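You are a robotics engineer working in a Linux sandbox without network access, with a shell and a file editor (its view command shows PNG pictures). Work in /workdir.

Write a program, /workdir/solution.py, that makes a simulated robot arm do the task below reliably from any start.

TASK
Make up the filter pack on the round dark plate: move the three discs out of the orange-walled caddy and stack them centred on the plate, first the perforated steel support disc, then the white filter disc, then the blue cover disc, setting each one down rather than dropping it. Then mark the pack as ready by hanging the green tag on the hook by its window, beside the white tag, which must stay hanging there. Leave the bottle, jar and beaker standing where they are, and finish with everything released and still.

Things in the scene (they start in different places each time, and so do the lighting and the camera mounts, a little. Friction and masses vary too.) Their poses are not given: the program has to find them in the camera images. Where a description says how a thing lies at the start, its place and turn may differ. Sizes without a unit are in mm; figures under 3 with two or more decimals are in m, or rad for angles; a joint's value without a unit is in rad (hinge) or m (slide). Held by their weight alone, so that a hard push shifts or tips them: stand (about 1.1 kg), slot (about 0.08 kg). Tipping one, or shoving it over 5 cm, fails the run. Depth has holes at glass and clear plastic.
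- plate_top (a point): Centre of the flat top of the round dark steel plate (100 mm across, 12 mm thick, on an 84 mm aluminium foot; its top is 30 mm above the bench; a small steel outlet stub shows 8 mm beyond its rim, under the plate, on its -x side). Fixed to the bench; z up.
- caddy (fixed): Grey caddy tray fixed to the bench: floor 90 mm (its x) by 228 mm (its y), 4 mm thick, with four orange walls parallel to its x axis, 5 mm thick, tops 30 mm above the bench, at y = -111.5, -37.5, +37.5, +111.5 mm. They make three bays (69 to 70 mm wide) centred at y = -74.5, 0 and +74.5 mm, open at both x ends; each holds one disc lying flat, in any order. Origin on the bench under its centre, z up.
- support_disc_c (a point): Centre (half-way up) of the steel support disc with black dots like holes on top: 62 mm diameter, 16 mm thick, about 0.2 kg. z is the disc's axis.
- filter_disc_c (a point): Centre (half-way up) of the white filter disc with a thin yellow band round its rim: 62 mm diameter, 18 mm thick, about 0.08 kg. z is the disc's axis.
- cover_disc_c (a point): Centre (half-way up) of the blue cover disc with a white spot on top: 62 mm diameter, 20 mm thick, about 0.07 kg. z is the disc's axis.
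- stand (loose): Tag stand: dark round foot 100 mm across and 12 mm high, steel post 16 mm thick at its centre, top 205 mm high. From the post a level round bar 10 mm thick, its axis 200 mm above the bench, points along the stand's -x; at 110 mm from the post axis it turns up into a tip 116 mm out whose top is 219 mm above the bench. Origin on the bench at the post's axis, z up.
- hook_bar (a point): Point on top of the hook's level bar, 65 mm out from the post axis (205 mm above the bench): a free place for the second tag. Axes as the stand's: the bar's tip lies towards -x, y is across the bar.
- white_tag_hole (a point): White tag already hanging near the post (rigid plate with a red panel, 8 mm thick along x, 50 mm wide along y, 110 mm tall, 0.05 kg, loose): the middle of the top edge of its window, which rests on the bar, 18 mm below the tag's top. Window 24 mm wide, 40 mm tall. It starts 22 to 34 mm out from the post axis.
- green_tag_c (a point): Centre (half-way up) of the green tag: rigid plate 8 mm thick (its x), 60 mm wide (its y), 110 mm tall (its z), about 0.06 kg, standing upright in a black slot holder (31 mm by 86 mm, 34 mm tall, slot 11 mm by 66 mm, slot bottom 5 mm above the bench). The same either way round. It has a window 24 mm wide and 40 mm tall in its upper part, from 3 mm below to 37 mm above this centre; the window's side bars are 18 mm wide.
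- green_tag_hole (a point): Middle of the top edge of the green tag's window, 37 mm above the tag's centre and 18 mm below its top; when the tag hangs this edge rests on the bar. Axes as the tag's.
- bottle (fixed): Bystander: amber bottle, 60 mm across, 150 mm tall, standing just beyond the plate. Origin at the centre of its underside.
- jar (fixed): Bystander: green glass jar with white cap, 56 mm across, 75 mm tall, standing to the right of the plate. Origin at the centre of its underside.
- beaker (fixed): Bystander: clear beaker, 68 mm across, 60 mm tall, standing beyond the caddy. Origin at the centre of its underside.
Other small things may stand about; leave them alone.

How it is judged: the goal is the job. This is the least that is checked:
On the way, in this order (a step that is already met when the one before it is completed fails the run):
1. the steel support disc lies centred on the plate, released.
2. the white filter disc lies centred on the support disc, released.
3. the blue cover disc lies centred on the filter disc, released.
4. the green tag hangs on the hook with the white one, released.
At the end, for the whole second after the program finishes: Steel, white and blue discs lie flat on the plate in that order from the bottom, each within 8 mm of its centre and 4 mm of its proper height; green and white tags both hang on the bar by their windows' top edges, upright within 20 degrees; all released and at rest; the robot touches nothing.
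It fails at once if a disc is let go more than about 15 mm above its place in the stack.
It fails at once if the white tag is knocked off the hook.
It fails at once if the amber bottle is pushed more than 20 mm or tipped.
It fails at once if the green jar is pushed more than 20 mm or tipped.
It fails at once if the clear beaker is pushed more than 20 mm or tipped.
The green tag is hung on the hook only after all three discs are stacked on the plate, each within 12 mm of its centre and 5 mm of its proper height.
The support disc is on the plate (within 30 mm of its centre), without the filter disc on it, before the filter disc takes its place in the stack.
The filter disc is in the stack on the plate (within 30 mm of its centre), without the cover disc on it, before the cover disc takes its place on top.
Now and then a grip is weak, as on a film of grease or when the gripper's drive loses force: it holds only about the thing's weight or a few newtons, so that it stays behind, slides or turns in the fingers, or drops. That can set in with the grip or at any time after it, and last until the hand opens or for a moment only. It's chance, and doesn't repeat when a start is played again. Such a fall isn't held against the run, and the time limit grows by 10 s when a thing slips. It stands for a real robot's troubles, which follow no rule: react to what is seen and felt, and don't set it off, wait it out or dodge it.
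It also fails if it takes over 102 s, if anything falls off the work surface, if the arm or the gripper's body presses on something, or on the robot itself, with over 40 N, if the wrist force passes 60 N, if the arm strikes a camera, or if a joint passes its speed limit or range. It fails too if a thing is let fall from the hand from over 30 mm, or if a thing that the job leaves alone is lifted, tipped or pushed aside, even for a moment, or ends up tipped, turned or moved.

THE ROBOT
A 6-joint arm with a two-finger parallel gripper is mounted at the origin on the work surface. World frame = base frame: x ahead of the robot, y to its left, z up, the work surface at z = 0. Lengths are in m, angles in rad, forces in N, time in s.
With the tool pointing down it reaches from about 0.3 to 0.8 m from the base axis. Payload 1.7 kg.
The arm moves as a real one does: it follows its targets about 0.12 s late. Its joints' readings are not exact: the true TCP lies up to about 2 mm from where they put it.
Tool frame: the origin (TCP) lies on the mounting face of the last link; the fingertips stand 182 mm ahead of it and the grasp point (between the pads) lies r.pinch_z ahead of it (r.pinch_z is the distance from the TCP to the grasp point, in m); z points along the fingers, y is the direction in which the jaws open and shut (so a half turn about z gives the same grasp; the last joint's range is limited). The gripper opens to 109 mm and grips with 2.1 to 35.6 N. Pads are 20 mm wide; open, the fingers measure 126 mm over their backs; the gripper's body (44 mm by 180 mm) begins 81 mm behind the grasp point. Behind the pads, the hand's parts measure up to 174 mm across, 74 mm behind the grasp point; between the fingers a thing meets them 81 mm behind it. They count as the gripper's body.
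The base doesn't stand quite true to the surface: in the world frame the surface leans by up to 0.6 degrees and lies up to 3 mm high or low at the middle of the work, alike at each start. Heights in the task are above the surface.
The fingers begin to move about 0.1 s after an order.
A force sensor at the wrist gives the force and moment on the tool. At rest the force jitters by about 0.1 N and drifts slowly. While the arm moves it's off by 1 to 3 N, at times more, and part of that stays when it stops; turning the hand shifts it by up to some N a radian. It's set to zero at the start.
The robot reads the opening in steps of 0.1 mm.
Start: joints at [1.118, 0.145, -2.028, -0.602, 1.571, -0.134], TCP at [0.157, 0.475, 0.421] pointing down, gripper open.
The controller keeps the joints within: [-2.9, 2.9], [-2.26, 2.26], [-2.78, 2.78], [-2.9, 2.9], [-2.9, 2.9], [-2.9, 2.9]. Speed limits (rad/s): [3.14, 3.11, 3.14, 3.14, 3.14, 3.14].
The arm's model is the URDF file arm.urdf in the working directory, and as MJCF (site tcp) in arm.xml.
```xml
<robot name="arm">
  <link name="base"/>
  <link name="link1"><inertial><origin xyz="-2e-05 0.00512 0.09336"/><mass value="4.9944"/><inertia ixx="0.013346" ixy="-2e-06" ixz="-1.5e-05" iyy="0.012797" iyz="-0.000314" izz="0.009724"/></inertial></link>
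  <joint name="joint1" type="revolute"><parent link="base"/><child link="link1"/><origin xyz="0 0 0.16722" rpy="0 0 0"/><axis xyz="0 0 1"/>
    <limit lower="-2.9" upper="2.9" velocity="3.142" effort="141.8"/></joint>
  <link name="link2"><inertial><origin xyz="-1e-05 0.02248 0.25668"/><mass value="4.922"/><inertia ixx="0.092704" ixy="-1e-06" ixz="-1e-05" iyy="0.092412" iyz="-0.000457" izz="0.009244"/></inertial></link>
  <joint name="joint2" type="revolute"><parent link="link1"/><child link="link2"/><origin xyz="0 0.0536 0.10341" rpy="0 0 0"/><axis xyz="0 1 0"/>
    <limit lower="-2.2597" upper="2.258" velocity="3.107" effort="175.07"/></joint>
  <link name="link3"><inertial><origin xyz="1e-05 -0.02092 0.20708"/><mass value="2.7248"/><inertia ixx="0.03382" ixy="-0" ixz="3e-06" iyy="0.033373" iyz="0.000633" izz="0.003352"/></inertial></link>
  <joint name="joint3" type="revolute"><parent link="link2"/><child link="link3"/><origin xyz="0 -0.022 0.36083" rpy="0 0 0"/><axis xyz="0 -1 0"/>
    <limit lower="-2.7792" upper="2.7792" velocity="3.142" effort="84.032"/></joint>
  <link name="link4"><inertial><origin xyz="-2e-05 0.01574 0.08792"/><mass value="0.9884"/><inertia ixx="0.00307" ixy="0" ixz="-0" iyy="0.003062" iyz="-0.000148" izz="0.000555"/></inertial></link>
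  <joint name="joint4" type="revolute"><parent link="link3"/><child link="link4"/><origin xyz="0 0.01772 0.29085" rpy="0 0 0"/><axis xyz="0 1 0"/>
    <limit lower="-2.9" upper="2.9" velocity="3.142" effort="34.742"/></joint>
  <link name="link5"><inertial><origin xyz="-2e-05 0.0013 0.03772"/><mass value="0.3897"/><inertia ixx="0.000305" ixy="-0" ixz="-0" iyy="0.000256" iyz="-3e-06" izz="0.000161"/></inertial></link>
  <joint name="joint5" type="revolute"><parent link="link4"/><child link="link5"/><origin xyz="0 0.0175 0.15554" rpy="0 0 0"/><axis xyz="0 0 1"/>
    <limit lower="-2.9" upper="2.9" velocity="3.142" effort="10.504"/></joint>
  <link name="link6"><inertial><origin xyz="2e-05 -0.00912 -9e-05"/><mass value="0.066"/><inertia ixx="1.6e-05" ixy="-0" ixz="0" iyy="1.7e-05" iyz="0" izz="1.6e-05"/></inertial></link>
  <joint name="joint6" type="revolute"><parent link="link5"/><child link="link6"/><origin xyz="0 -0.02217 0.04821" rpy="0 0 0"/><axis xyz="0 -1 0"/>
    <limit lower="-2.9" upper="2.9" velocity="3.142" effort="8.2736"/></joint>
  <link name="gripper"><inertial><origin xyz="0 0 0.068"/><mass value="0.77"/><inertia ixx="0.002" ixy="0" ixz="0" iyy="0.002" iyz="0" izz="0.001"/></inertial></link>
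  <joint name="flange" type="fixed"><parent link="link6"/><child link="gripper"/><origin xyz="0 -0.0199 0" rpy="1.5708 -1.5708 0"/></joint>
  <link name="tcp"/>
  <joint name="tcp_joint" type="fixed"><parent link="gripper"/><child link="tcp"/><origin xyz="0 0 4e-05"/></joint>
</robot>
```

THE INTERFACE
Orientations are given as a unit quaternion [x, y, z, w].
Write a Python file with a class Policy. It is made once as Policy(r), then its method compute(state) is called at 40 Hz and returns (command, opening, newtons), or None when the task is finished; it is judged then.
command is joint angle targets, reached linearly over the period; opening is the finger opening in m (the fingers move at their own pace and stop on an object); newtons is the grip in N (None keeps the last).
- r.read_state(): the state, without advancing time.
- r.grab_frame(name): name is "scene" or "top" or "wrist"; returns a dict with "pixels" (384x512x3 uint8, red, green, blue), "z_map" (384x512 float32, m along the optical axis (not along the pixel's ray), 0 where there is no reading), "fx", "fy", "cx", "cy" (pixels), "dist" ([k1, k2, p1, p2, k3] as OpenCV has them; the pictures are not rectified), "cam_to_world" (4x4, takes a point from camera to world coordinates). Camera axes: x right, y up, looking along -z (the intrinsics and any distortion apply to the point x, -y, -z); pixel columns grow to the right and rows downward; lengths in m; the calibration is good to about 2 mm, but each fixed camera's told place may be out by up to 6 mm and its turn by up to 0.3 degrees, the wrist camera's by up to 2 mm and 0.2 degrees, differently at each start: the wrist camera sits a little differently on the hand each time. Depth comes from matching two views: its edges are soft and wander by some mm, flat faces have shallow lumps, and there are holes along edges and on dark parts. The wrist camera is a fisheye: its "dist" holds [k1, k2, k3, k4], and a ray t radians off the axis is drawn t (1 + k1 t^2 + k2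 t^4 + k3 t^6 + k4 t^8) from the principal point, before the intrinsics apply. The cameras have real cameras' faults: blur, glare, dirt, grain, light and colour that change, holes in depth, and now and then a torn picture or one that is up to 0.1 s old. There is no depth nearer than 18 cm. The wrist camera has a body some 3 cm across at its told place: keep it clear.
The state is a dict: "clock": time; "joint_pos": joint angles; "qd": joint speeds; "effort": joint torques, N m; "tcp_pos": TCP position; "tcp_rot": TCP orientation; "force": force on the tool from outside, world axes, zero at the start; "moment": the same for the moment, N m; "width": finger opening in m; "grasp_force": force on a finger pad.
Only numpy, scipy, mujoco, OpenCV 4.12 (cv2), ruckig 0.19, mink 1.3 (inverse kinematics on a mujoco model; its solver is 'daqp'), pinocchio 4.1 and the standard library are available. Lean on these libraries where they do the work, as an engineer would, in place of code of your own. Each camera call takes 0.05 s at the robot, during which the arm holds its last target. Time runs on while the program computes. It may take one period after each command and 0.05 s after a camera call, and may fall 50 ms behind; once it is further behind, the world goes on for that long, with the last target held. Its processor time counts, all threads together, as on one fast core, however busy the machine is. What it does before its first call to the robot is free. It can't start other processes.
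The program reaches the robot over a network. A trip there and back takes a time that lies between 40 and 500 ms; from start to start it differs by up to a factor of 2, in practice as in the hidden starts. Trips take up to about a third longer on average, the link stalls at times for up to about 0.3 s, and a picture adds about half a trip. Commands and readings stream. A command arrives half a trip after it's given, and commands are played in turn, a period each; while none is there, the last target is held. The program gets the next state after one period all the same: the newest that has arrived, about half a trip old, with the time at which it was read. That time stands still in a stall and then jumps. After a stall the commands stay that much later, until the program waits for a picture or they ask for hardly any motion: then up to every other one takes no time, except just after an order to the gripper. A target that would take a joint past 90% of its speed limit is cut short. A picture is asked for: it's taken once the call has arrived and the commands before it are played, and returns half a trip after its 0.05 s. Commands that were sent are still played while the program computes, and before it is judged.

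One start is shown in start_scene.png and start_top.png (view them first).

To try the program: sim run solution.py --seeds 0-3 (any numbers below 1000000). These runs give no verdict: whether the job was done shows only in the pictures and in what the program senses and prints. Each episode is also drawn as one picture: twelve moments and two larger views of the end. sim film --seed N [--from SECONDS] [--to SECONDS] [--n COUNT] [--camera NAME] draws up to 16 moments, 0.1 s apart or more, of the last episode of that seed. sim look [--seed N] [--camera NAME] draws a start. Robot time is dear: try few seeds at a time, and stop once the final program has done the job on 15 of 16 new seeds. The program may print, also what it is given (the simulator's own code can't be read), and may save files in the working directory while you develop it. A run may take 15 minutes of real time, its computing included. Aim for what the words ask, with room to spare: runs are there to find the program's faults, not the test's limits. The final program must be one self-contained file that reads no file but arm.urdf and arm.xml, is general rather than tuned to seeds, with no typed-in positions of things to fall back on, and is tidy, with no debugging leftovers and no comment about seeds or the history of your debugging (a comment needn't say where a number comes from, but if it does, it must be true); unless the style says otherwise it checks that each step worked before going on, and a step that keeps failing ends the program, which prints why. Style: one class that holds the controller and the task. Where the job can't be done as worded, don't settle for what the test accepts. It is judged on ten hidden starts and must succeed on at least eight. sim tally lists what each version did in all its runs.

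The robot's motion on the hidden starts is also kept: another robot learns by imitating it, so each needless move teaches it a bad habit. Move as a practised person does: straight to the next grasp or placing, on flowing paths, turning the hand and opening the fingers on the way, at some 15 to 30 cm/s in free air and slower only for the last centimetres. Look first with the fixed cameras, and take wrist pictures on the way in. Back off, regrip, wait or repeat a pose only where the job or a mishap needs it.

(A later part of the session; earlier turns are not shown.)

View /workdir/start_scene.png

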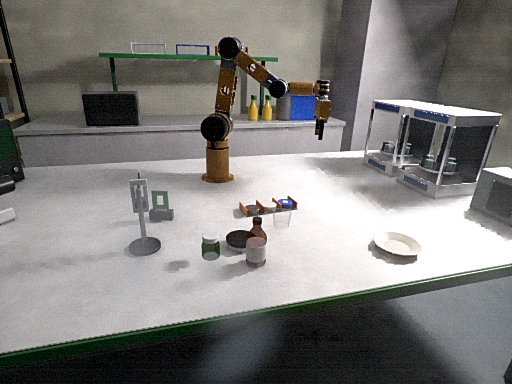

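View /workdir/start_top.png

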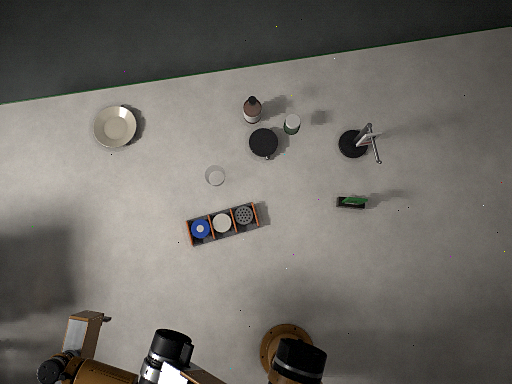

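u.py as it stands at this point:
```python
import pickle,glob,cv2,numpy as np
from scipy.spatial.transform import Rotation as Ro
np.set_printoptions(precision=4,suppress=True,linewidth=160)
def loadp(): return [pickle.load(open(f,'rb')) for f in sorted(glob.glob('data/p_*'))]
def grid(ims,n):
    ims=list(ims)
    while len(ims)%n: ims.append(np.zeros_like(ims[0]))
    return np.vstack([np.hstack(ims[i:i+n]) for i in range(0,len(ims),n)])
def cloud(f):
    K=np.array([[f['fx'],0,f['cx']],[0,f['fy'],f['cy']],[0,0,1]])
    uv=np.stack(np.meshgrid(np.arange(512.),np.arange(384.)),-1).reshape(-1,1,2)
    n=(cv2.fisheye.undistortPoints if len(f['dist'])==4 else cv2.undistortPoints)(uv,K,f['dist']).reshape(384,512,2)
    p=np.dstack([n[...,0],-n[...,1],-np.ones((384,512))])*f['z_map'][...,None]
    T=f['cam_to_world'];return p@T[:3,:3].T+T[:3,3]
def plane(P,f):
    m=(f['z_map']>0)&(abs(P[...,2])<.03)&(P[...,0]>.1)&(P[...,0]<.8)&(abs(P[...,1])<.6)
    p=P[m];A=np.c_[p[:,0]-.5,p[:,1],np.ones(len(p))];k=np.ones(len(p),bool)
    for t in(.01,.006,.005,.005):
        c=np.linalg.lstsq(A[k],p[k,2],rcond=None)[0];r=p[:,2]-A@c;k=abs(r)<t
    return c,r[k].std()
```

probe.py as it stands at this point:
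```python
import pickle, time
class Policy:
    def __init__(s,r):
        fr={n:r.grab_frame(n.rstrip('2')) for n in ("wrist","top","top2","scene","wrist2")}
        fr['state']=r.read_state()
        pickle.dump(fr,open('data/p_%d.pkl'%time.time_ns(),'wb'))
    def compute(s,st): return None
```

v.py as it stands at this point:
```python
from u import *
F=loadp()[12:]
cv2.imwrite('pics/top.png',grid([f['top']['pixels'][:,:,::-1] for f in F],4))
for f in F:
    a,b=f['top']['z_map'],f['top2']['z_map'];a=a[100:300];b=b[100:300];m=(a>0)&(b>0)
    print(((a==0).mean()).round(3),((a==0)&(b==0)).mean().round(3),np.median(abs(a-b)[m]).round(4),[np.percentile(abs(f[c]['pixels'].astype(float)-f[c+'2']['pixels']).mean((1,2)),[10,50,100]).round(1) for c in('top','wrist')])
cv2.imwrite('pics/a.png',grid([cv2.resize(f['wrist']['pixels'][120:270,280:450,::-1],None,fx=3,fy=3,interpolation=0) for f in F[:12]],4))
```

```bash
cd /workdir; cat > head.py <<'E'
"""Stack three filter discs on the plate, then hang the green tag on the hook.

The top camera gives the layout; wrist pictures on the way in refine it, by fitting the outlines of
the known shapes to the edges in the picture.

Poses are 4x4 matrices in the bench frame: the world frame, levelled on the measured work surface.
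The hand's frame has its origin at the grasp point, z towards the wrist, y along the jaws' travel
and x towards the wrist camera. Units are m, rad, s and N.
"""
from itertools import product
from types import SimpleNamespace

import cv2
import mink
import mujoco
import numpy as np
import ruckig
from scipy.optimize import least_squares
from scipy.spatial.transform import Rotation

PERIOD = 0.025

# The things.
DISCS = {"steel": 0.016, "white": 0.018, "blue": 0.020}  # thicknesses, in stacking order
DISC_RADIUS = 0.031
PLATE_RADIUS, PLATE_TOP, PLATE_THICKNESS = 0.050, 0.030, 0.012
CADDY_FLOOR, WALL_TOP, WALL_HALF_LENGTH = 0.004, 0.030, 0.045
WALLS_Y = (-0.1115, -0.0375, 0.0375, 0.1115)
BAYS_Y = (-0.0745, 0.0, 0.0745)
FOOT_RADIUS, FOOT_TOP = 0.050, 0.012
BAR_AXIS, BAR_RADIUS, BAR_LENGTH = 0.200, 0.005, 0.110
TIP_OUT, TIP_TOP = 0.116, 0.219
TAG_HALF = np.array([0.004, 0.030, 0.055])
WINDOW_HALF_WIDTH, WINDOW_BOTTOM, WINDOW_TOP = 0.012, -0.003, 0.037
SLOT_BOTTOM, SLOT_TOP = 0.005, 0.034
BOTTLE_RADIUS, BOTTLE_TOP = 0.030, 0.150
BEAKER_TOP = 0.060

# The hand.
FINGERTIP = 0.0112  # beyond the grasp point
FULL_OPENING = 0.108


def pose(xyz=(0, 0, 0), yaw=0.0, pitch=0.0, roll=0.0):
    matrix = np.eye(4)
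    matrix[:3, :3] = Rotation.from_euler("ZYX", [yaw, pitch, roll]).as_matrix()
    matrix[:3, 3] = xyz
    return matrix


def apply(matrix, points):
    return np.asarray(points) @ matrix[:3, :3].T + matrix[:3, 3]


def raised(matrix, height):
    return pose((0, 0, height)) @ matrix


def yaw_of(matrix):
    """Heading of a pose, read from its y axis so that it holds at any pitch."""
    return np.arctan2(-matrix[0, 1], matrix[1, 1])


def wrap(angle, period=2 * np.pi):
    return (angle + period / 2) % period - period / 2


def unit(vectors):
    return vectors / (np.linalg.norm(vectors, axis=-1, keepdims=True) + 1e-12)


def apart(points, place):
    """Level distance of points from a place."""
    return np.hypot(points[..., 0] - place[0], points[..., 1] - place[1])


def ring(radius, height=0.0, count=48):
    angles = np.linspace(0, 2 * np.pi, count, endpoint=False)
    return np.c_[radius * np.cos(angles), radius * np.sin(angles), np.full(count, height)]


def lattice(xs, ys, zs):
    return np.array(list(product(xs, ys, zs)), float)


E
cat > vision.py <<'E'
    # ------------------------------------------------------------------ pictures

    def _look(self, camera, shots=1):
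        """Take pictures and return their mean: white-balanced colours and bench-frame points."""
        frames = [self.robot.grab_frame(camera) for _ in range(shots)]
        frame = frames[-1]
        view = SimpleNamespace(fisheye=camera == "wrist", dist=np.asarray(frame["dist"], float))
        view.matrix = np.array([[frame["fx"], 0, frame["cx"]], [0, frame["fy"], frame["cy"]], [0, 0, 1]])
        if camera not in self.rays:
            rows, columns = frame["z_map"].shape
            pixels = np.dstack(np.meshgrid(np.arange(columns), np.arange(rows))).astype(np.float32)
            undistort = cv2.fisheye.undistortPoints if view.fisheye else cv2.undistortPoints
            flat = undistort(pixels.reshape(-1, 1, 2), view.matrix, view.dist).reshape(pixels.shape)
            self.rays[camera] = np.dstack([flat, np.ones((rows, columns), np.float32)])
        view.rays = self.rays[camera]

        readings = sum((f["z_map"] > 0).astype(np.float32) for f in frames)
        depth = sum(f["z_map"] for f in frames) / np.where(readings > 0, readings, np.nan)
        seen = view.rays * depth[..., None]
        to_world = frame["cam_to_world"] @ np.diag([1.0, -1, -1, 1])
        sample = apply(to_world, seen[::4, ::4])
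        near = apart(sample, to_world[:, 3]) < (0.25 if view.fisheye else 0.6)
        on_bench = near & (abs(sample[..., 2]) < 0.025)
        if view.fisheye:
            self._relevel(sample[on_bench])
        bench = self.bench if view.fisheye else self._fit_bench(sample[on_bench])
        view.pose = np.linalg.inv(bench) @ to_world
        view.points = cv2.transform(seen, view.pose[:3])
        view.height = view.points[..., 2]
        colours = sum(f["pixels"].astype(np.float32) for f in frames)
        view.rgb = colours / np.maximum(np.median(colours[::4, ::4][on_bench], axis=0), 1)
        return view

    @staticmethod
    def _fit_bench(points):
        """The bench frame in the world, from points that mostly lie on the bench."""
        terms = np.c_[points[:, :2], np.ones(len(points))]
        plane = np.array([0, 0, np.median(points[:, 2])])
        for tolerance in (0.010, 0.005, 0.003, 0.003):
            keep = abs(points[:, 2] - terms @ plane) < tolerance
            plane = np.linalg.lstsq(terms[keep], points[keep, 2], rcond=None)[0]
        return pose((0, 0, plane[2]), pitch=-plane[0], roll=plane[1])

    @staticmethod
    def _project(view, points):
        local = apply(np.linalg.inv(view.pose), points)
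        project = cv2.fisheye.projectPoints if view.fisheye else cv2.projectPoints
        pixels = project(local.reshape(-1, 1, 3), np.zeros(3), np.zeros(3), view.matrix, view.dist)[0]
        return pixels.reshape(*local.shape[:-1], 2)

    @staticmethod
    def _sample(image, pixels):
        return cv2.remap(image, pixels.astype(np.float32), None, cv2.INTER_LINEAR,
                         borderMode=cv2.BORDER_REPLICATE)

    @staticmethod
    def _tint(view, channel):
        """How far one colour channel stands above the other two, relative to the brightness."""
        own, second, third = (view.rgb[..., (channel + i) % 3] for i in range(3))
        return (own - np.maximum(second, third)) / (own + 0.15)

    @staticmethod
    def _blobs(mask, gap=1):
        """The mask's few largest patches, largest first, joined over gaps of so many pixels."""
        joined = cv2.dilate(mask.astype(np.uint8), np.ones((gap, gap), np.uint8))
        labels = cv2.connectedComponents(joined)[1]
        sizes = np.bincount(labels[mask])
        return [mask & (labels == i) for i in np.argsort(-sizes)[:5] if sizes[i] >= 10]

    # ------------------------------------------------------------------ outlines
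    # Each takes the camera's place in the thing's own frame and returns points on the
    # silhouette with the direction of the edge at each.

    @staticmethod
    def _round_outline(radius, bottom, top):
        def outline(eye):
            points = ring(radius, top)
            points[points[:, :2] @ eye[:2] > radius ** 2, 2] = bottom
            return points, np.cross([0, 0, 1], ring(1.0))
        return outline

    def _disc_outline(self, name):
        return self._round_outline(DISC_RADIUS, -DISCS[name] / 2, DISCS[name] / 2)

    def _stand_outline(self, eye):
        foot, along_foot = self._round_outline(FOOT_RADIUS, 0, FOOT_TOP)(eye)
        axis = lattice(-np.linspace(0.045, BAR_LENGTH - 0.003, 20), [0], [BAR_AXIS])
        side = BAR_RADIUS * unit(np.cross([1, 0, 0], eye - axis))
        return (np.vstack([foot, axis + side, axis - side]),
                np.vstack([along_foot, np.tile([1, 0, 0], (2 * len(axis), 1))]))

    @staticmethod
    def _tag_outline(eye):
        thick, wide, tall = TAG_HALF
        steps = np.linspace(-0.85, 0.85, 12)
        window_z = np.linspace(WINDOW_BOTTOM + 0.008, WINDOW_TOP - 0.008, 5)
        window_y = WINDOW_HALF_WIDTH * np.linspace(-0.7, 0.7, 5)
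        sides = []
        for sign, sill in ((1, WINDOW_TOP), (-1, WINDOW_BOTTOM)):
            sides += [(lattice([0], [sign * wide], tall * steps), [0, sign, 0]),
                      (lattice([0], wide * steps, [sign * tall]), [0, 0, sign]),
                      (lattice([0], [sign * WINDOW_HALF_WIDTH], window_z), [0, -sign, 0]),
                      (lattice([0], window_y, [sill]), [0, 0, -sign])]
        points = np.vstack([side for side, _ in sides])
        outward = np.vstack([np.tile(normal, (len(side), 1)) for side, normal in sides])
        side_seen = np.sum((eye - points) * outward, axis=1) > 0
        points[:, 0] = np.where(side_seen, -thick, thick) * np.sign(eye[0])
        return points, np.cross([1, 0, 0], outward)

    def _fit(self, view, image, outline, guess, reach):
        """Fit an outline to the image's edges; return the pose and the share of it found there.

        reach says how far the guess may be out, along and about its own x, y and z.
        """
        reach = np.asarray(reach, float)
        free = np.flatnonzero(reach)

        def moved(shares):
            change = np.zeros(6)
            change[free] = shares * reach[free]
            return guess @ pose(change[:3], *change[:2:-1])

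        def linearise(shares):
            placed = moved(shares)
            points, along = outline(apply(np.linalg.inv(placed), view.pose[:3, 3]))
            nudged = [apply(moved(shares + step), points) for step in 0.01 * np.eye(len(free))]
            drawn = self._project(view, np.array(
                [apply(placed, points), apply(placed, points + 1e-4 * along), *nudged]))
            across = unit(drawn[1] - drawn[0]) @ [[0, 1], [-1, 0]]
            slopes = np.sum((drawn[2:] - drawn[0]) * across, axis=2).T / 0.01
            return drawn[0], across, slopes

        def edge_strength(pixels, across, span):
            offsets = np.arange(-span - 0.75, span + 0.8, 0.25)
            strips = np.atleast_3d(self._sample(image, pixels[:, None] + offsets[:, None] * across[:, None]))
            return offsets[3:-3], np.linalg.norm(strips[:, 6:] - strips[:, :-6], axis=2)

        # Search the whole reach on a grid, then settle on the nearest edges.
        pixels, across, slopes = linearise(np.zeros(len(free)))
        span = np.ceil(abs(slopes).sum(axis=1).max()) + 2
        _, strength = edge_strength(pixels, across, span)
        faint = max(2 * np.percentile(strength, 30), 0.03)
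        counts = np.minimum(2 * np.ceil(1.3 * abs(slopes).max(axis=0)) + 1, 12000 ** (1 / len(free)))
        grid = np.array(list(product(*(np.linspace(-1, 1, int(n)) for n in counts))))
        index = np.rint((grid @ slopes.T + span) * 4).astype(int)
        votes = (strength / (strength + 3 * faint))[np.arange(len(pixels)), index].mean(axis=1)
        shares = grid[np.argmax(votes - 0.02 * np.sum(grid ** 2, axis=1))]
        for span in (2.5, 2.0, 2.0):
            pixels, across, slopes = linearise(shares)
            offsets, strength = edge_strength(pixels, across, span)
            edge, clear = offsets[strength.argmax(axis=1)], strength.max(axis=1) > faint
            terms = np.vstack([slopes[clear], 0.5 * np.eye(len(free))])
            wanted = np.r_[edge[clear], -0.5 * shares]
            step = least_squares(lambda x: terms @ x - wanted, np.zeros(len(free)),
                                 lambda x: terms.copy(), loss="cauchy", f_scale=0.5).x
            shares = shares + step
        return moved(shares), np.mean(clear & (abs(slopes @ step - edge) < 0.8))

    # ------------------------------------------------------------------ the layout

    def _survey(self):
        """Find everything in the top camera's picture; raise LookupError if something is missing."""
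        view = self._look("top", shots=2)
        free = self._work_area(view)
        self.caddy = self._find_caddy(view, free)
        self.discs = self._find_discs(view)
        free &= ~self._within(view.points, self.caddy, (0.057, 0.126, 0.05))
        self.stand = self._find_stand(view, free)
        self.plate = self._find_plate(view, free)
        self.tag = self._find_standing_tag(view, free)
        self.slot = raised(self.tag, -self.tag[2, 3])
        self.clutter = self._find_clutter(view, free)

    def _work_area(self, view):
        """Pixels that show the bench within reach, or things on it, and not the robot."""
        with np.errstate(invalid="ignore"):
            robot = (view.height > 0.26) | (
                (view.height > 0.1) & (apart(view.points, self.hand[:, 3]) < 0.1))
        ground = self._on_level(view, 0.0)
        radius = apart(ground, (0, 0))
        clear = cv2.dilate(robot.astype(np.uint8), np.ones((11, 11), np.uint8)) == 0
        return clear & (radius > 0.2) & (radius < 0.98) & (ground[..., 0] > 0.12) & (abs(ground[..., 1]) < 0.7)

    @staticmethod
    def _on_level(view, height):
        """Where each pixel's ray meets the level plane at a height."""
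        rays = cv2.transform(view.rays, view.pose[:3, :3])
        eye = view.pose[:3, 3].astype(np.float32)
        return eye + rays * ((np.float32(height) - eye[2]) / np.minimum(rays[..., 2:], -1e-3))

    @staticmethod
    def _within(points, frame, half_sizes):
        return np.all(abs(apply(np.linalg.inv(frame), points)) < half_sizes, axis=-1)

    def _find_caddy(self, view, free):
        orange = self._tint(view, 0)
        low = free & (view.height > 0.008) & (view.height < 0.042)
        places = self._on_level(view, WALL_TOP - 0.006)
        blue = self._blobs(low & (cv2.blur(self._tint(view, 2), (3, 3)) > 0.15))
        if not blue:
            raise LookupError("the blue disc is not in sight")
        cover = places[blue[0]].mean(axis=0)
        near = free & ~(view.height > 0.042) & (apart(places, cover) < 0.21) & (orange > 0.1)
        points, weights = places[near][:, :2], orange[near] - 0.1

        def off_wall(x, y, yaw):
            along, across = ((points - (x, y)) @ [[np.cos(yaw), -np.sin(yaw)], [np.sin(yaw), np.cos(yaw)]]).T
            return np.hypot(abs(across[:, None] - WALLS_Y).min(axis=1),
                            np.maximum(abs(along) - (WALL_HALF_LENGTH - 0.004), 0))

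        guesses = [(cover[0] + bay * np.sin(yaw), cover[1] - bay * np.cos(yaw), yaw)
                   for bay in BAYS_Y for yaw in np.radians(np.arange(-90, 90, 4))]
        guess = max(guesses, key=lambda g: weights @ np.exp(-(off_wall(*g) / 0.007) ** 2))
        if np.sum(off_wall(*guess) < 0.007) < 50:
            raise LookupError("the caddy's walls are not in sight")
        x, y, yaw = least_squares(lambda g: off_wall(*g) * np.sqrt(weights / weights.max()), guess,
                                  loss="cauchy", f_scale=0.004, x_scale=(1, 1, 10)).x
        return pose((x, y, 0), yaw)

    def _find_discs(self, view):
        """Tell the discs in the bays apart: one is blue, and of the others the steel one is dotted."""
        face = np.vstack([ring(radius) for radius in (0.008, 0.012, 0.016, 0.020)])
        blue, found = self._tint(view, 2), []
        for bay in BAYS_Y:
            guess = self.caddy @ pose((0, bay, CADDY_FLOOR + DISCS["white"]))
            top, _ = self._fit(view, view.rgb, self._round_outline(DISC_RADIUS, 0, 0), guess,
                               (0.014, 0.004, 0, 0, 0, 0))
            pixels = self._project(view, apply(top, face))[None]
            grey = self._sample(view.rgb, pixels).mean(axis=2)
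            found.append((self._sample(blue, pixels).mean(), grey.std() / grey.mean(), top))
        *plain, cover = sorted(found, key=lambda disc: disc[0])
        smooth, dotted = sorted(plain, key=lambda disc: disc[1])
        if dotted[1] < 1.5 * smooth[1]:
            raise LookupError("the steel and the white disc cannot be told apart")
        return {name: raised(top, CADDY_FLOOR + DISCS[name] / 2 - top[2, 3])
                for name, (_, _, top) in zip(DISCS, (dotted, smooth, cover))}

    def _find_plate(self, view, free):
        level = free & (abs(view.height - PLATE_TOP) < 0.007)
        size = 2 * int(PLATE_RADIUS * view.matrix[0, 0] / view.pose[2, 3]) + 1
        kernel = cv2.getStructuringElement(cv2.MORPH_ELLIPSE, (size, size)).astype(np.float32)
        filled = cv2.filter2D(level.astype(np.float32), -1, kernel / kernel.sum())
        _, best, _, (column, row) = cv2.minMaxLoc(filled)
        plate, found = self._fit_plate(view, pose(self._on_level(view, PLATE_TOP)[row, column]))
        if best < 0.5 or found < 0.5:
            raise LookupError("the plate is not in sight")
        return plate

    def _fit_plate(self, view, guess):
        outline = self._round_outline(PLATE_RADIUS, -PLATE_THICKNESS, 0)
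        return self._fit(view, np.sqrt(view.rgb), outline, guess, (0.012, 0.012, 0, 0, 0, 0))

    def _find_stand(self, view, free):
        high = self._blobs(free & (view.height > 0.175) & (view.height < 0.24), gap=9)
        if not high:
            raise LookupError("the stand is not in sight")
        points = view.points[high[0]]
        foot, _ = self._fit(view, np.sqrt(view.rgb), self._round_outline(FOOT_RADIUS, 0, FOOT_TOP),
                            self._darkest_foot(view, points.mean(axis=0)), (0.012, 0.012, 0, 0, 0, 0))
        on_bar = points[(apart(points, foot[:, 3]) > 0.055) & (apart(points, foot[:, 3]) < 0.13)]
        if len(on_bar) < 3:
            raise LookupError("the hook's bar is not in sight")
        inward = np.median(unit(foot[:2, 3] - on_bar[:, :2]), axis=0)
        stand, found = self._fit(view, np.sqrt(view.rgb), self._stand_outline,
                                 pose(foot[:3, 3], np.arctan2(inward[1], inward[0])),
                                 (0.004, 0.004, 0, 0, 0, 0.08))
        if found < 0.45:
            raise LookupError("the stand's outline does not fit")
        return stand

    def _darkest_foot(self, view, near):
        """The place within the hook's length of `near` where a foot would cover the darkest patch."""
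        steps = np.arange(-0.08, 0.081, 0.008)
        places = lattice(near[0] + steps, near[1] + steps, [0])
        inside, outside = (
            self._sample(view.rgb, self._project(view, places[:, None] + ring(radius, FOOT_TOP, 24)))
            for radius in (FOOT_RADIUS - 0.008, FOOT_RADIUS + 0.008))
        return pose(places[np.argmax(np.tanh(2 * (outside - inside) / (outside + inside + 0.1)).mean(axis=(1, 2)))])

    def _find_standing_tag(self, view, free):
        """The tag is the greenest of the thin things that reach its height."""
        green = self._tint(view, 1)
        tall = self._blobs(free & (view.height > 0.06) & (view.height < 0.125) & (green > 0.05), gap=5)
        if not tall:
            raise LookupError("the green tag is not in sight")
        points = view.points[max(tall, key=lambda blob: green[blob].sum())]
        centre = np.median(points, axis=0)
        body = view.points[free & (apart(view.points, centre) < 0.055) & (view.height > 0.02)][:, :2]
        normal = np.linalg.eigh(np.cov(points[:, :2].T))[1][:, 0]
        for _ in range(2):
            holder = body[abs((body - centre[:2]) @ normal) < 0.022]
            normal, along = np.linalg.eigh(np.cov(holder.T))[1].T
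        ends = np.percentile(holder @ along, (2, 98))
        if not 0.06 < ends[1] - ends[0] < 0.105:
            raise LookupError("the green tag's holder is not in sight")
        x, y = ends.mean() * along + (centre[:2] @ normal) * normal
        yaw = yaw_of(self.stand) + wrap(np.arctan2(normal[1], normal[0]) - yaw_of(self.stand), np.pi)
        return pose((x, y, SLOT_BOTTOM + TAG_HALF[2]), yaw)

    def _find_clutter(self, view, free):
        """Points that fill whatever else stands about, the glass that shows as holes included."""
        solid, glass = (
            cv2.morphologyEx(mask.astype(np.uint8), cv2.MORPH_OPEN, np.ones((3, 3), np.uint8)) > 0
            for mask in (free & (view.height > 0.012), free & np.isnan(view.height)))
        points = np.vstack([view.points[solid],
                            self._on_level(view, BEAKER_TOP / 2)[glass] + (0, 0, BEAKER_TOP / 2)])
        pixels = np.vstack([np.argwhere(solid), np.argwhere(glass)])
        known = np.zeros(free.shape, np.uint8)
        for thing in (self._stand_points(), self._slot_points(), self._tag_points()):
            for pixel in np.rint(self._project(view, thing)).astype(int):
                cv2.circle(known, pixel.tolist(), 5, 1, -1)
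        points = points[(known[tuple(pixels.T)] == 0) & (apart(points, self.plate[:, 3]) > PLATE_RADIUS + 0.012)]
        cap = view.points[solid & (abs(view.height - BOTTLE_TOP) < 0.008)]
        cap = cap[~self._within(cap, self.stand @ pose((-0.02, 0, 0)), (0.045, 0.045, 1))
                  & ~self._within(cap, self.stand, (0.13, 0.015, 1))]
        if len(cap) >= 5:
            shoulder = ring(BOTTLE_RADIUS, -0.035, 20)
            points = np.vstack([points, cap, np.median(cap, axis=0) + shoulder])
        columns = np.vstack([points - (0, 0, depth) for depth in np.arange(0, 0.2, 0.03)])
        return np.unique(np.round(columns[columns[:, 2] > 0.01], 2), axis=0)

    def _stand_points(self):
        """The stand with the white tag on it."""
        return apply(self.stand, np.vstack([
            ring(FOOT_RADIUS, FOOT_TOP, 24), ring(0.6 * FOOT_RADIUS, FOOT_TOP, 12),
            lattice([0], [-0.008, 0.008], np.linspace(0.02, 0.205, 12)),
            lattice(-np.linspace(0, BAR_LENGTH, 10), [0], [BAR_AXIS - BAR_RADIUS, BAR_AXIS + BAR_RADIUS]),
            lattice([-TIP_OUT - 0.003], [-BAR_RADIUS, BAR_RADIUS], [TIP_TOP]),
            lattice([-0.02, -0.038], [-0.025, 0, 0.025], np.linspace(0.113, 0.223, 7))]))

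    def _slot_points(self):
        return apply(self.slot, lattice([-0.0155, 0.0155], np.linspace(-0.043, 0.043, 9), [0.015, SLOT_TOP]))

    def _tag_points(self):
        return apply(self.tag, TAG_HALF * lattice([0], np.linspace(-1, 1, 5), np.linspace(-1, 1, 7)))
E
cat > v.py <<'E'
from u import *
import time
exec(open('head.py').read()+"class Policy:\n"+open('vision.py').read())
cv2.setNumThreads(1)
class R:
    def __init__(s,f): s.f=f;s.i=0
    def grab_frame(s,n): s.i+=1; return s.f.get(n+'2',s.f[n]) if s.i%2 else s.f[n]
ims=[]
of=Policy._fit
def fit(s,v,im,o,g,r):
    p,q=of(s,v,im,o,g,r);s.log.append((v,o,p,q));return p,q
Policy._fit=fit
for i,f in enumerate(loadp()):
    p=Policy();p.robot=R(f);p.rays={};p.hand=pose((.157,.475,.25));p.log=[]
    t=time.process_time()
    try:p._survey()
    except LookupError as e: print(i,e);continue
    t=time.process_time()-t
    S=np.linalg.inv(p.stand);b=p.clutter[p.clutter[:,2]>.135].mean(0)
    print(i,'%.2f'%t,np.round([l[3] for l in p.log],2),'stand',p.stand[:2,3].round(2),round(yaw_of(p.stand),2),'tag',apply(S,p.tag[:3,3])[:2].round(3),round(yaw_of(p.tag),2),'bot',apply(S,b)[:2].round(3),apart(b,p.plate[:,3]).round(3),len(p.clutter))
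    v=p.log[0][0];im=cv2.resize((np.clip(v.rgb[...,::-1]*170,0,255)).astype('u1'),None,fx=2,fy=2)
    def dr(P,c):
        for u in p._project(v,P): im[int(u[1]*2+1),int(u[0]*2+1)]=c
    for _,o,P,q in p.log: dr(apply(P,o(apply(np.linalg.inv(P),v.pose[:3,3]))[0]),(0,255,255))
    dr(p.clutter,(255,0,255));dr(p._tag_points(),(0,0,255));dr(p._slot_points(),(0,255,255))
    dr(apply(p.caddy,lattice(np.linspace(-.045,.045,12),WALLS_Y,[.03])),(255,255,0))
    for n,d in p.discs.items(): cv2.putText(im,n[0],(p._project(v,d[None,:3,3])[0]*2+(0,50)).astype(int).tolist(),0,.6,(0,0,255),2)
    ims.append(im[180:570,180:850])
cv2.imwrite('pics/a.png',grid(ims[:15],3));cv2.imwrite('pics/b.png',grid(ims[15:],3))
E
OPENBLAS_NUM_THREADS=1 python v.py
```

View /workdir/pics/a.png

View /workdir/pics/b.png

```text
0 0.19 [0.92 0.83 0.98 0.88 0.91 0.85] stand [ 0.55 -0.19] 0.13 tag [-0.083 -0.177] 0.22 bot [0.189 0.194] 0.108 1732
1 0.16 [0.71 0.98 0.85 0.9  0.66 0.94] stand [ 0.59 -0.35] 0.11 tag [-0.229 -0.009] -0.66 bot [0.065 0.363] 0.122 655
2 0.16 [0.71 0.77 1.   0.81 0.69 0.98] stand [ 0.69 -0.13] -0.11 tag [-0.237 -0.187] 0.24 bot [-0.084  0.102] 0.122 617
3 0.16 [0.88 0.77 0.96 0.79 0.58 0.96] stand [ 0.72 -0.17] 0.22 tag [-0.316 -0.146] -0.07 bot [-0.028  0.212] 0.112 684
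4 0.16 [1.   0.81 0.54 0.77 0.57 0.92] stand [ 0.58 -0.22] -0.02 tag [-0.183 -0.069] 0.27 bot [0.02  0.183] 0.109 661
5 0.18 [0.65 1.   0.83 0.88 0.84 0.96] stand [ 0.57 -0.19] 0.09 tag [-0.192 -0.128] -0.11 bot [0.166 0.204] 0.108 1637
6 0.17 [0.85 0.88 0.88 0.77 0.66 0.98] stand [ 0.6 -0.3] 0.17 tag [-0.16   0.124] -0.05 bot [0.121 0.307] 0.113 895
7 0.15 [0.81 0.88 1.   0.73 0.73 1.  ] stand [ 0.57 -0.34] -0.3 tag [-0.129  0.022] -0.48 bot [-0.102  0.363] 0.118 683
8 0.18 [0.85 0.96 1.   0.75 0.66 0.98] stand [ 0.69 -0.17] 0.22 tag [-0.333 -0.006] 0.14 bot [-0.111  0.097] 0.117 2140
9 0.12 [0.79 0.79 1.   0.85 0.81 0.98] stand [ 0.64 -0.32] -0.28 tag [-0.172 -0.076] -0.45 bot [-0.041  0.261] 0.109 909
10 0.16 [0.65 0.96 0.98 0.79 0.62 0.92] stand [ 0.69 -0.17] 0.03 tag [-0.391 -0.215] -0.04 bot [-0.103  0.209] 0.117 2940
11 0.18 [0.58 0.65 1.   0.85 0.57 0.94] stand [ 0.65 -0.28] 0.01 tag [-0.149 -0.152] 0.44 bot [0.039 0.212] 0.107 948
12 0.16 [0.62 0.98 0.92 0.77 0.57 0.98] stand [ 0.62 -0.22] 0.13 tag [-0.309 -0.119] -0.02 bot [0.068 0.218] 0.104 930
13 0.14 [0.83 1.   0.73 0.85 0.82 0.98] stand [ 0.67 -0.17] -0.27 tag [-0.288 -0.132] 0.13 bot [-0.15   0.019] 0.118 861
14 0.12 [0.98 0.6  1.   0.77 0.6  0.98] stand [ 0.71 -0.14] 0.09 tag [-0.244 -0.056] 0.54 bot [-0.124  0.271] 0.11 578
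15 0.12 [1.   0.71 0.9  0.85 0.65 0.98] stand [ 0.64 -0.29] 0.16 tag [-0.24   0.073] -0.28 bot [0.162 0.23 ] 0.109 961
16 0.12 [0.79 1.   0.71 0.77 0.68 0.96] stand [ 0.58 -0.21] -0.23 tag [-0.198 -0.254] -0.06 bot [-0.005  0.243] 0.12 646
17 0.12 [1.   0.75 1.   0.85 0.56 0.96] stand [ 0.54 -0.22] 0.17 tag [-0.099 -0.142] -0.34 bot [0.226 0.147] 0.121 900
18 0.12 [0.96 0.65 0.96 0.79 0.67 0.98] stand [ 0.69 -0.18] 0.25 tag [-0.18  -0.025] 0.17 bot [-0.026  0.143] 0.106 1106
19 0.12 [1.   0.69 0.73 0.88 0.57 0.98] stand [ 0.62 -0.29] 0.18 tag [-0.315  0.044] -0.59 bot [0.161 0.218] 0.112 752
20 0.17 [0.58 0.92 0.98 0.81 0.66 0.94] stand [ 0.58 -0.34] -0.15 tag [-0.218 -0.03 ] 0.03 bot [-0.072  0.232] 0.105 914
21 0.17 [0.56 1.   0.73 0.85 0.68 1.  ] stand [ 0.58 -0.38] 0.17 tag [-0.235  0.099] -0.45 bot [0.109 0.319] 0.11 673
22 0.18 [0.81 1.   1.   0.88 0.68 0.98] stand [ 0.62 -0.29] 0.32 tag [-0.161  0.084] 0.21 bot [0.078 0.163] 0.103 976
23 0.17 [1.   0.65 0.73 0.92 0.84 1.  ] stand [ 0.59 -0.37] 0.1 tag [-0.218  0.107] -0.47 bot [0.074 0.338] 0.106 814
24 0.13 [1.   0.94 0.69 0.81 0.81 0.96] stand [ 0.57 -0.34] -0.27 tag [-0.108  0.024] -0.05 bot [0.02  0.359] 0.107 924
25 0.14 [0.92 0.71 1.   0.88 0.59 0.96] stand [ 0.56 -0.32] -0.02 tag [-0.226  0.035] 0.04 bot [-0.035  0.131] 0.112 986
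26 0.14 [0.69 1.   0.81 0.9  0.64 0.98] stand [ 0.6  -0.29] 0.21 tag [-0.23  -0.076] 0.23 bot [0.084 0.281] 0.108 731
27 0.17 [1.   0.58 1.   0.9  0.56 0.98] stand [ 0.63 -0.25] 0.27 tag [-0.307 -0.007] -0.54 bot [0.076 0.291] 0.105 985
```

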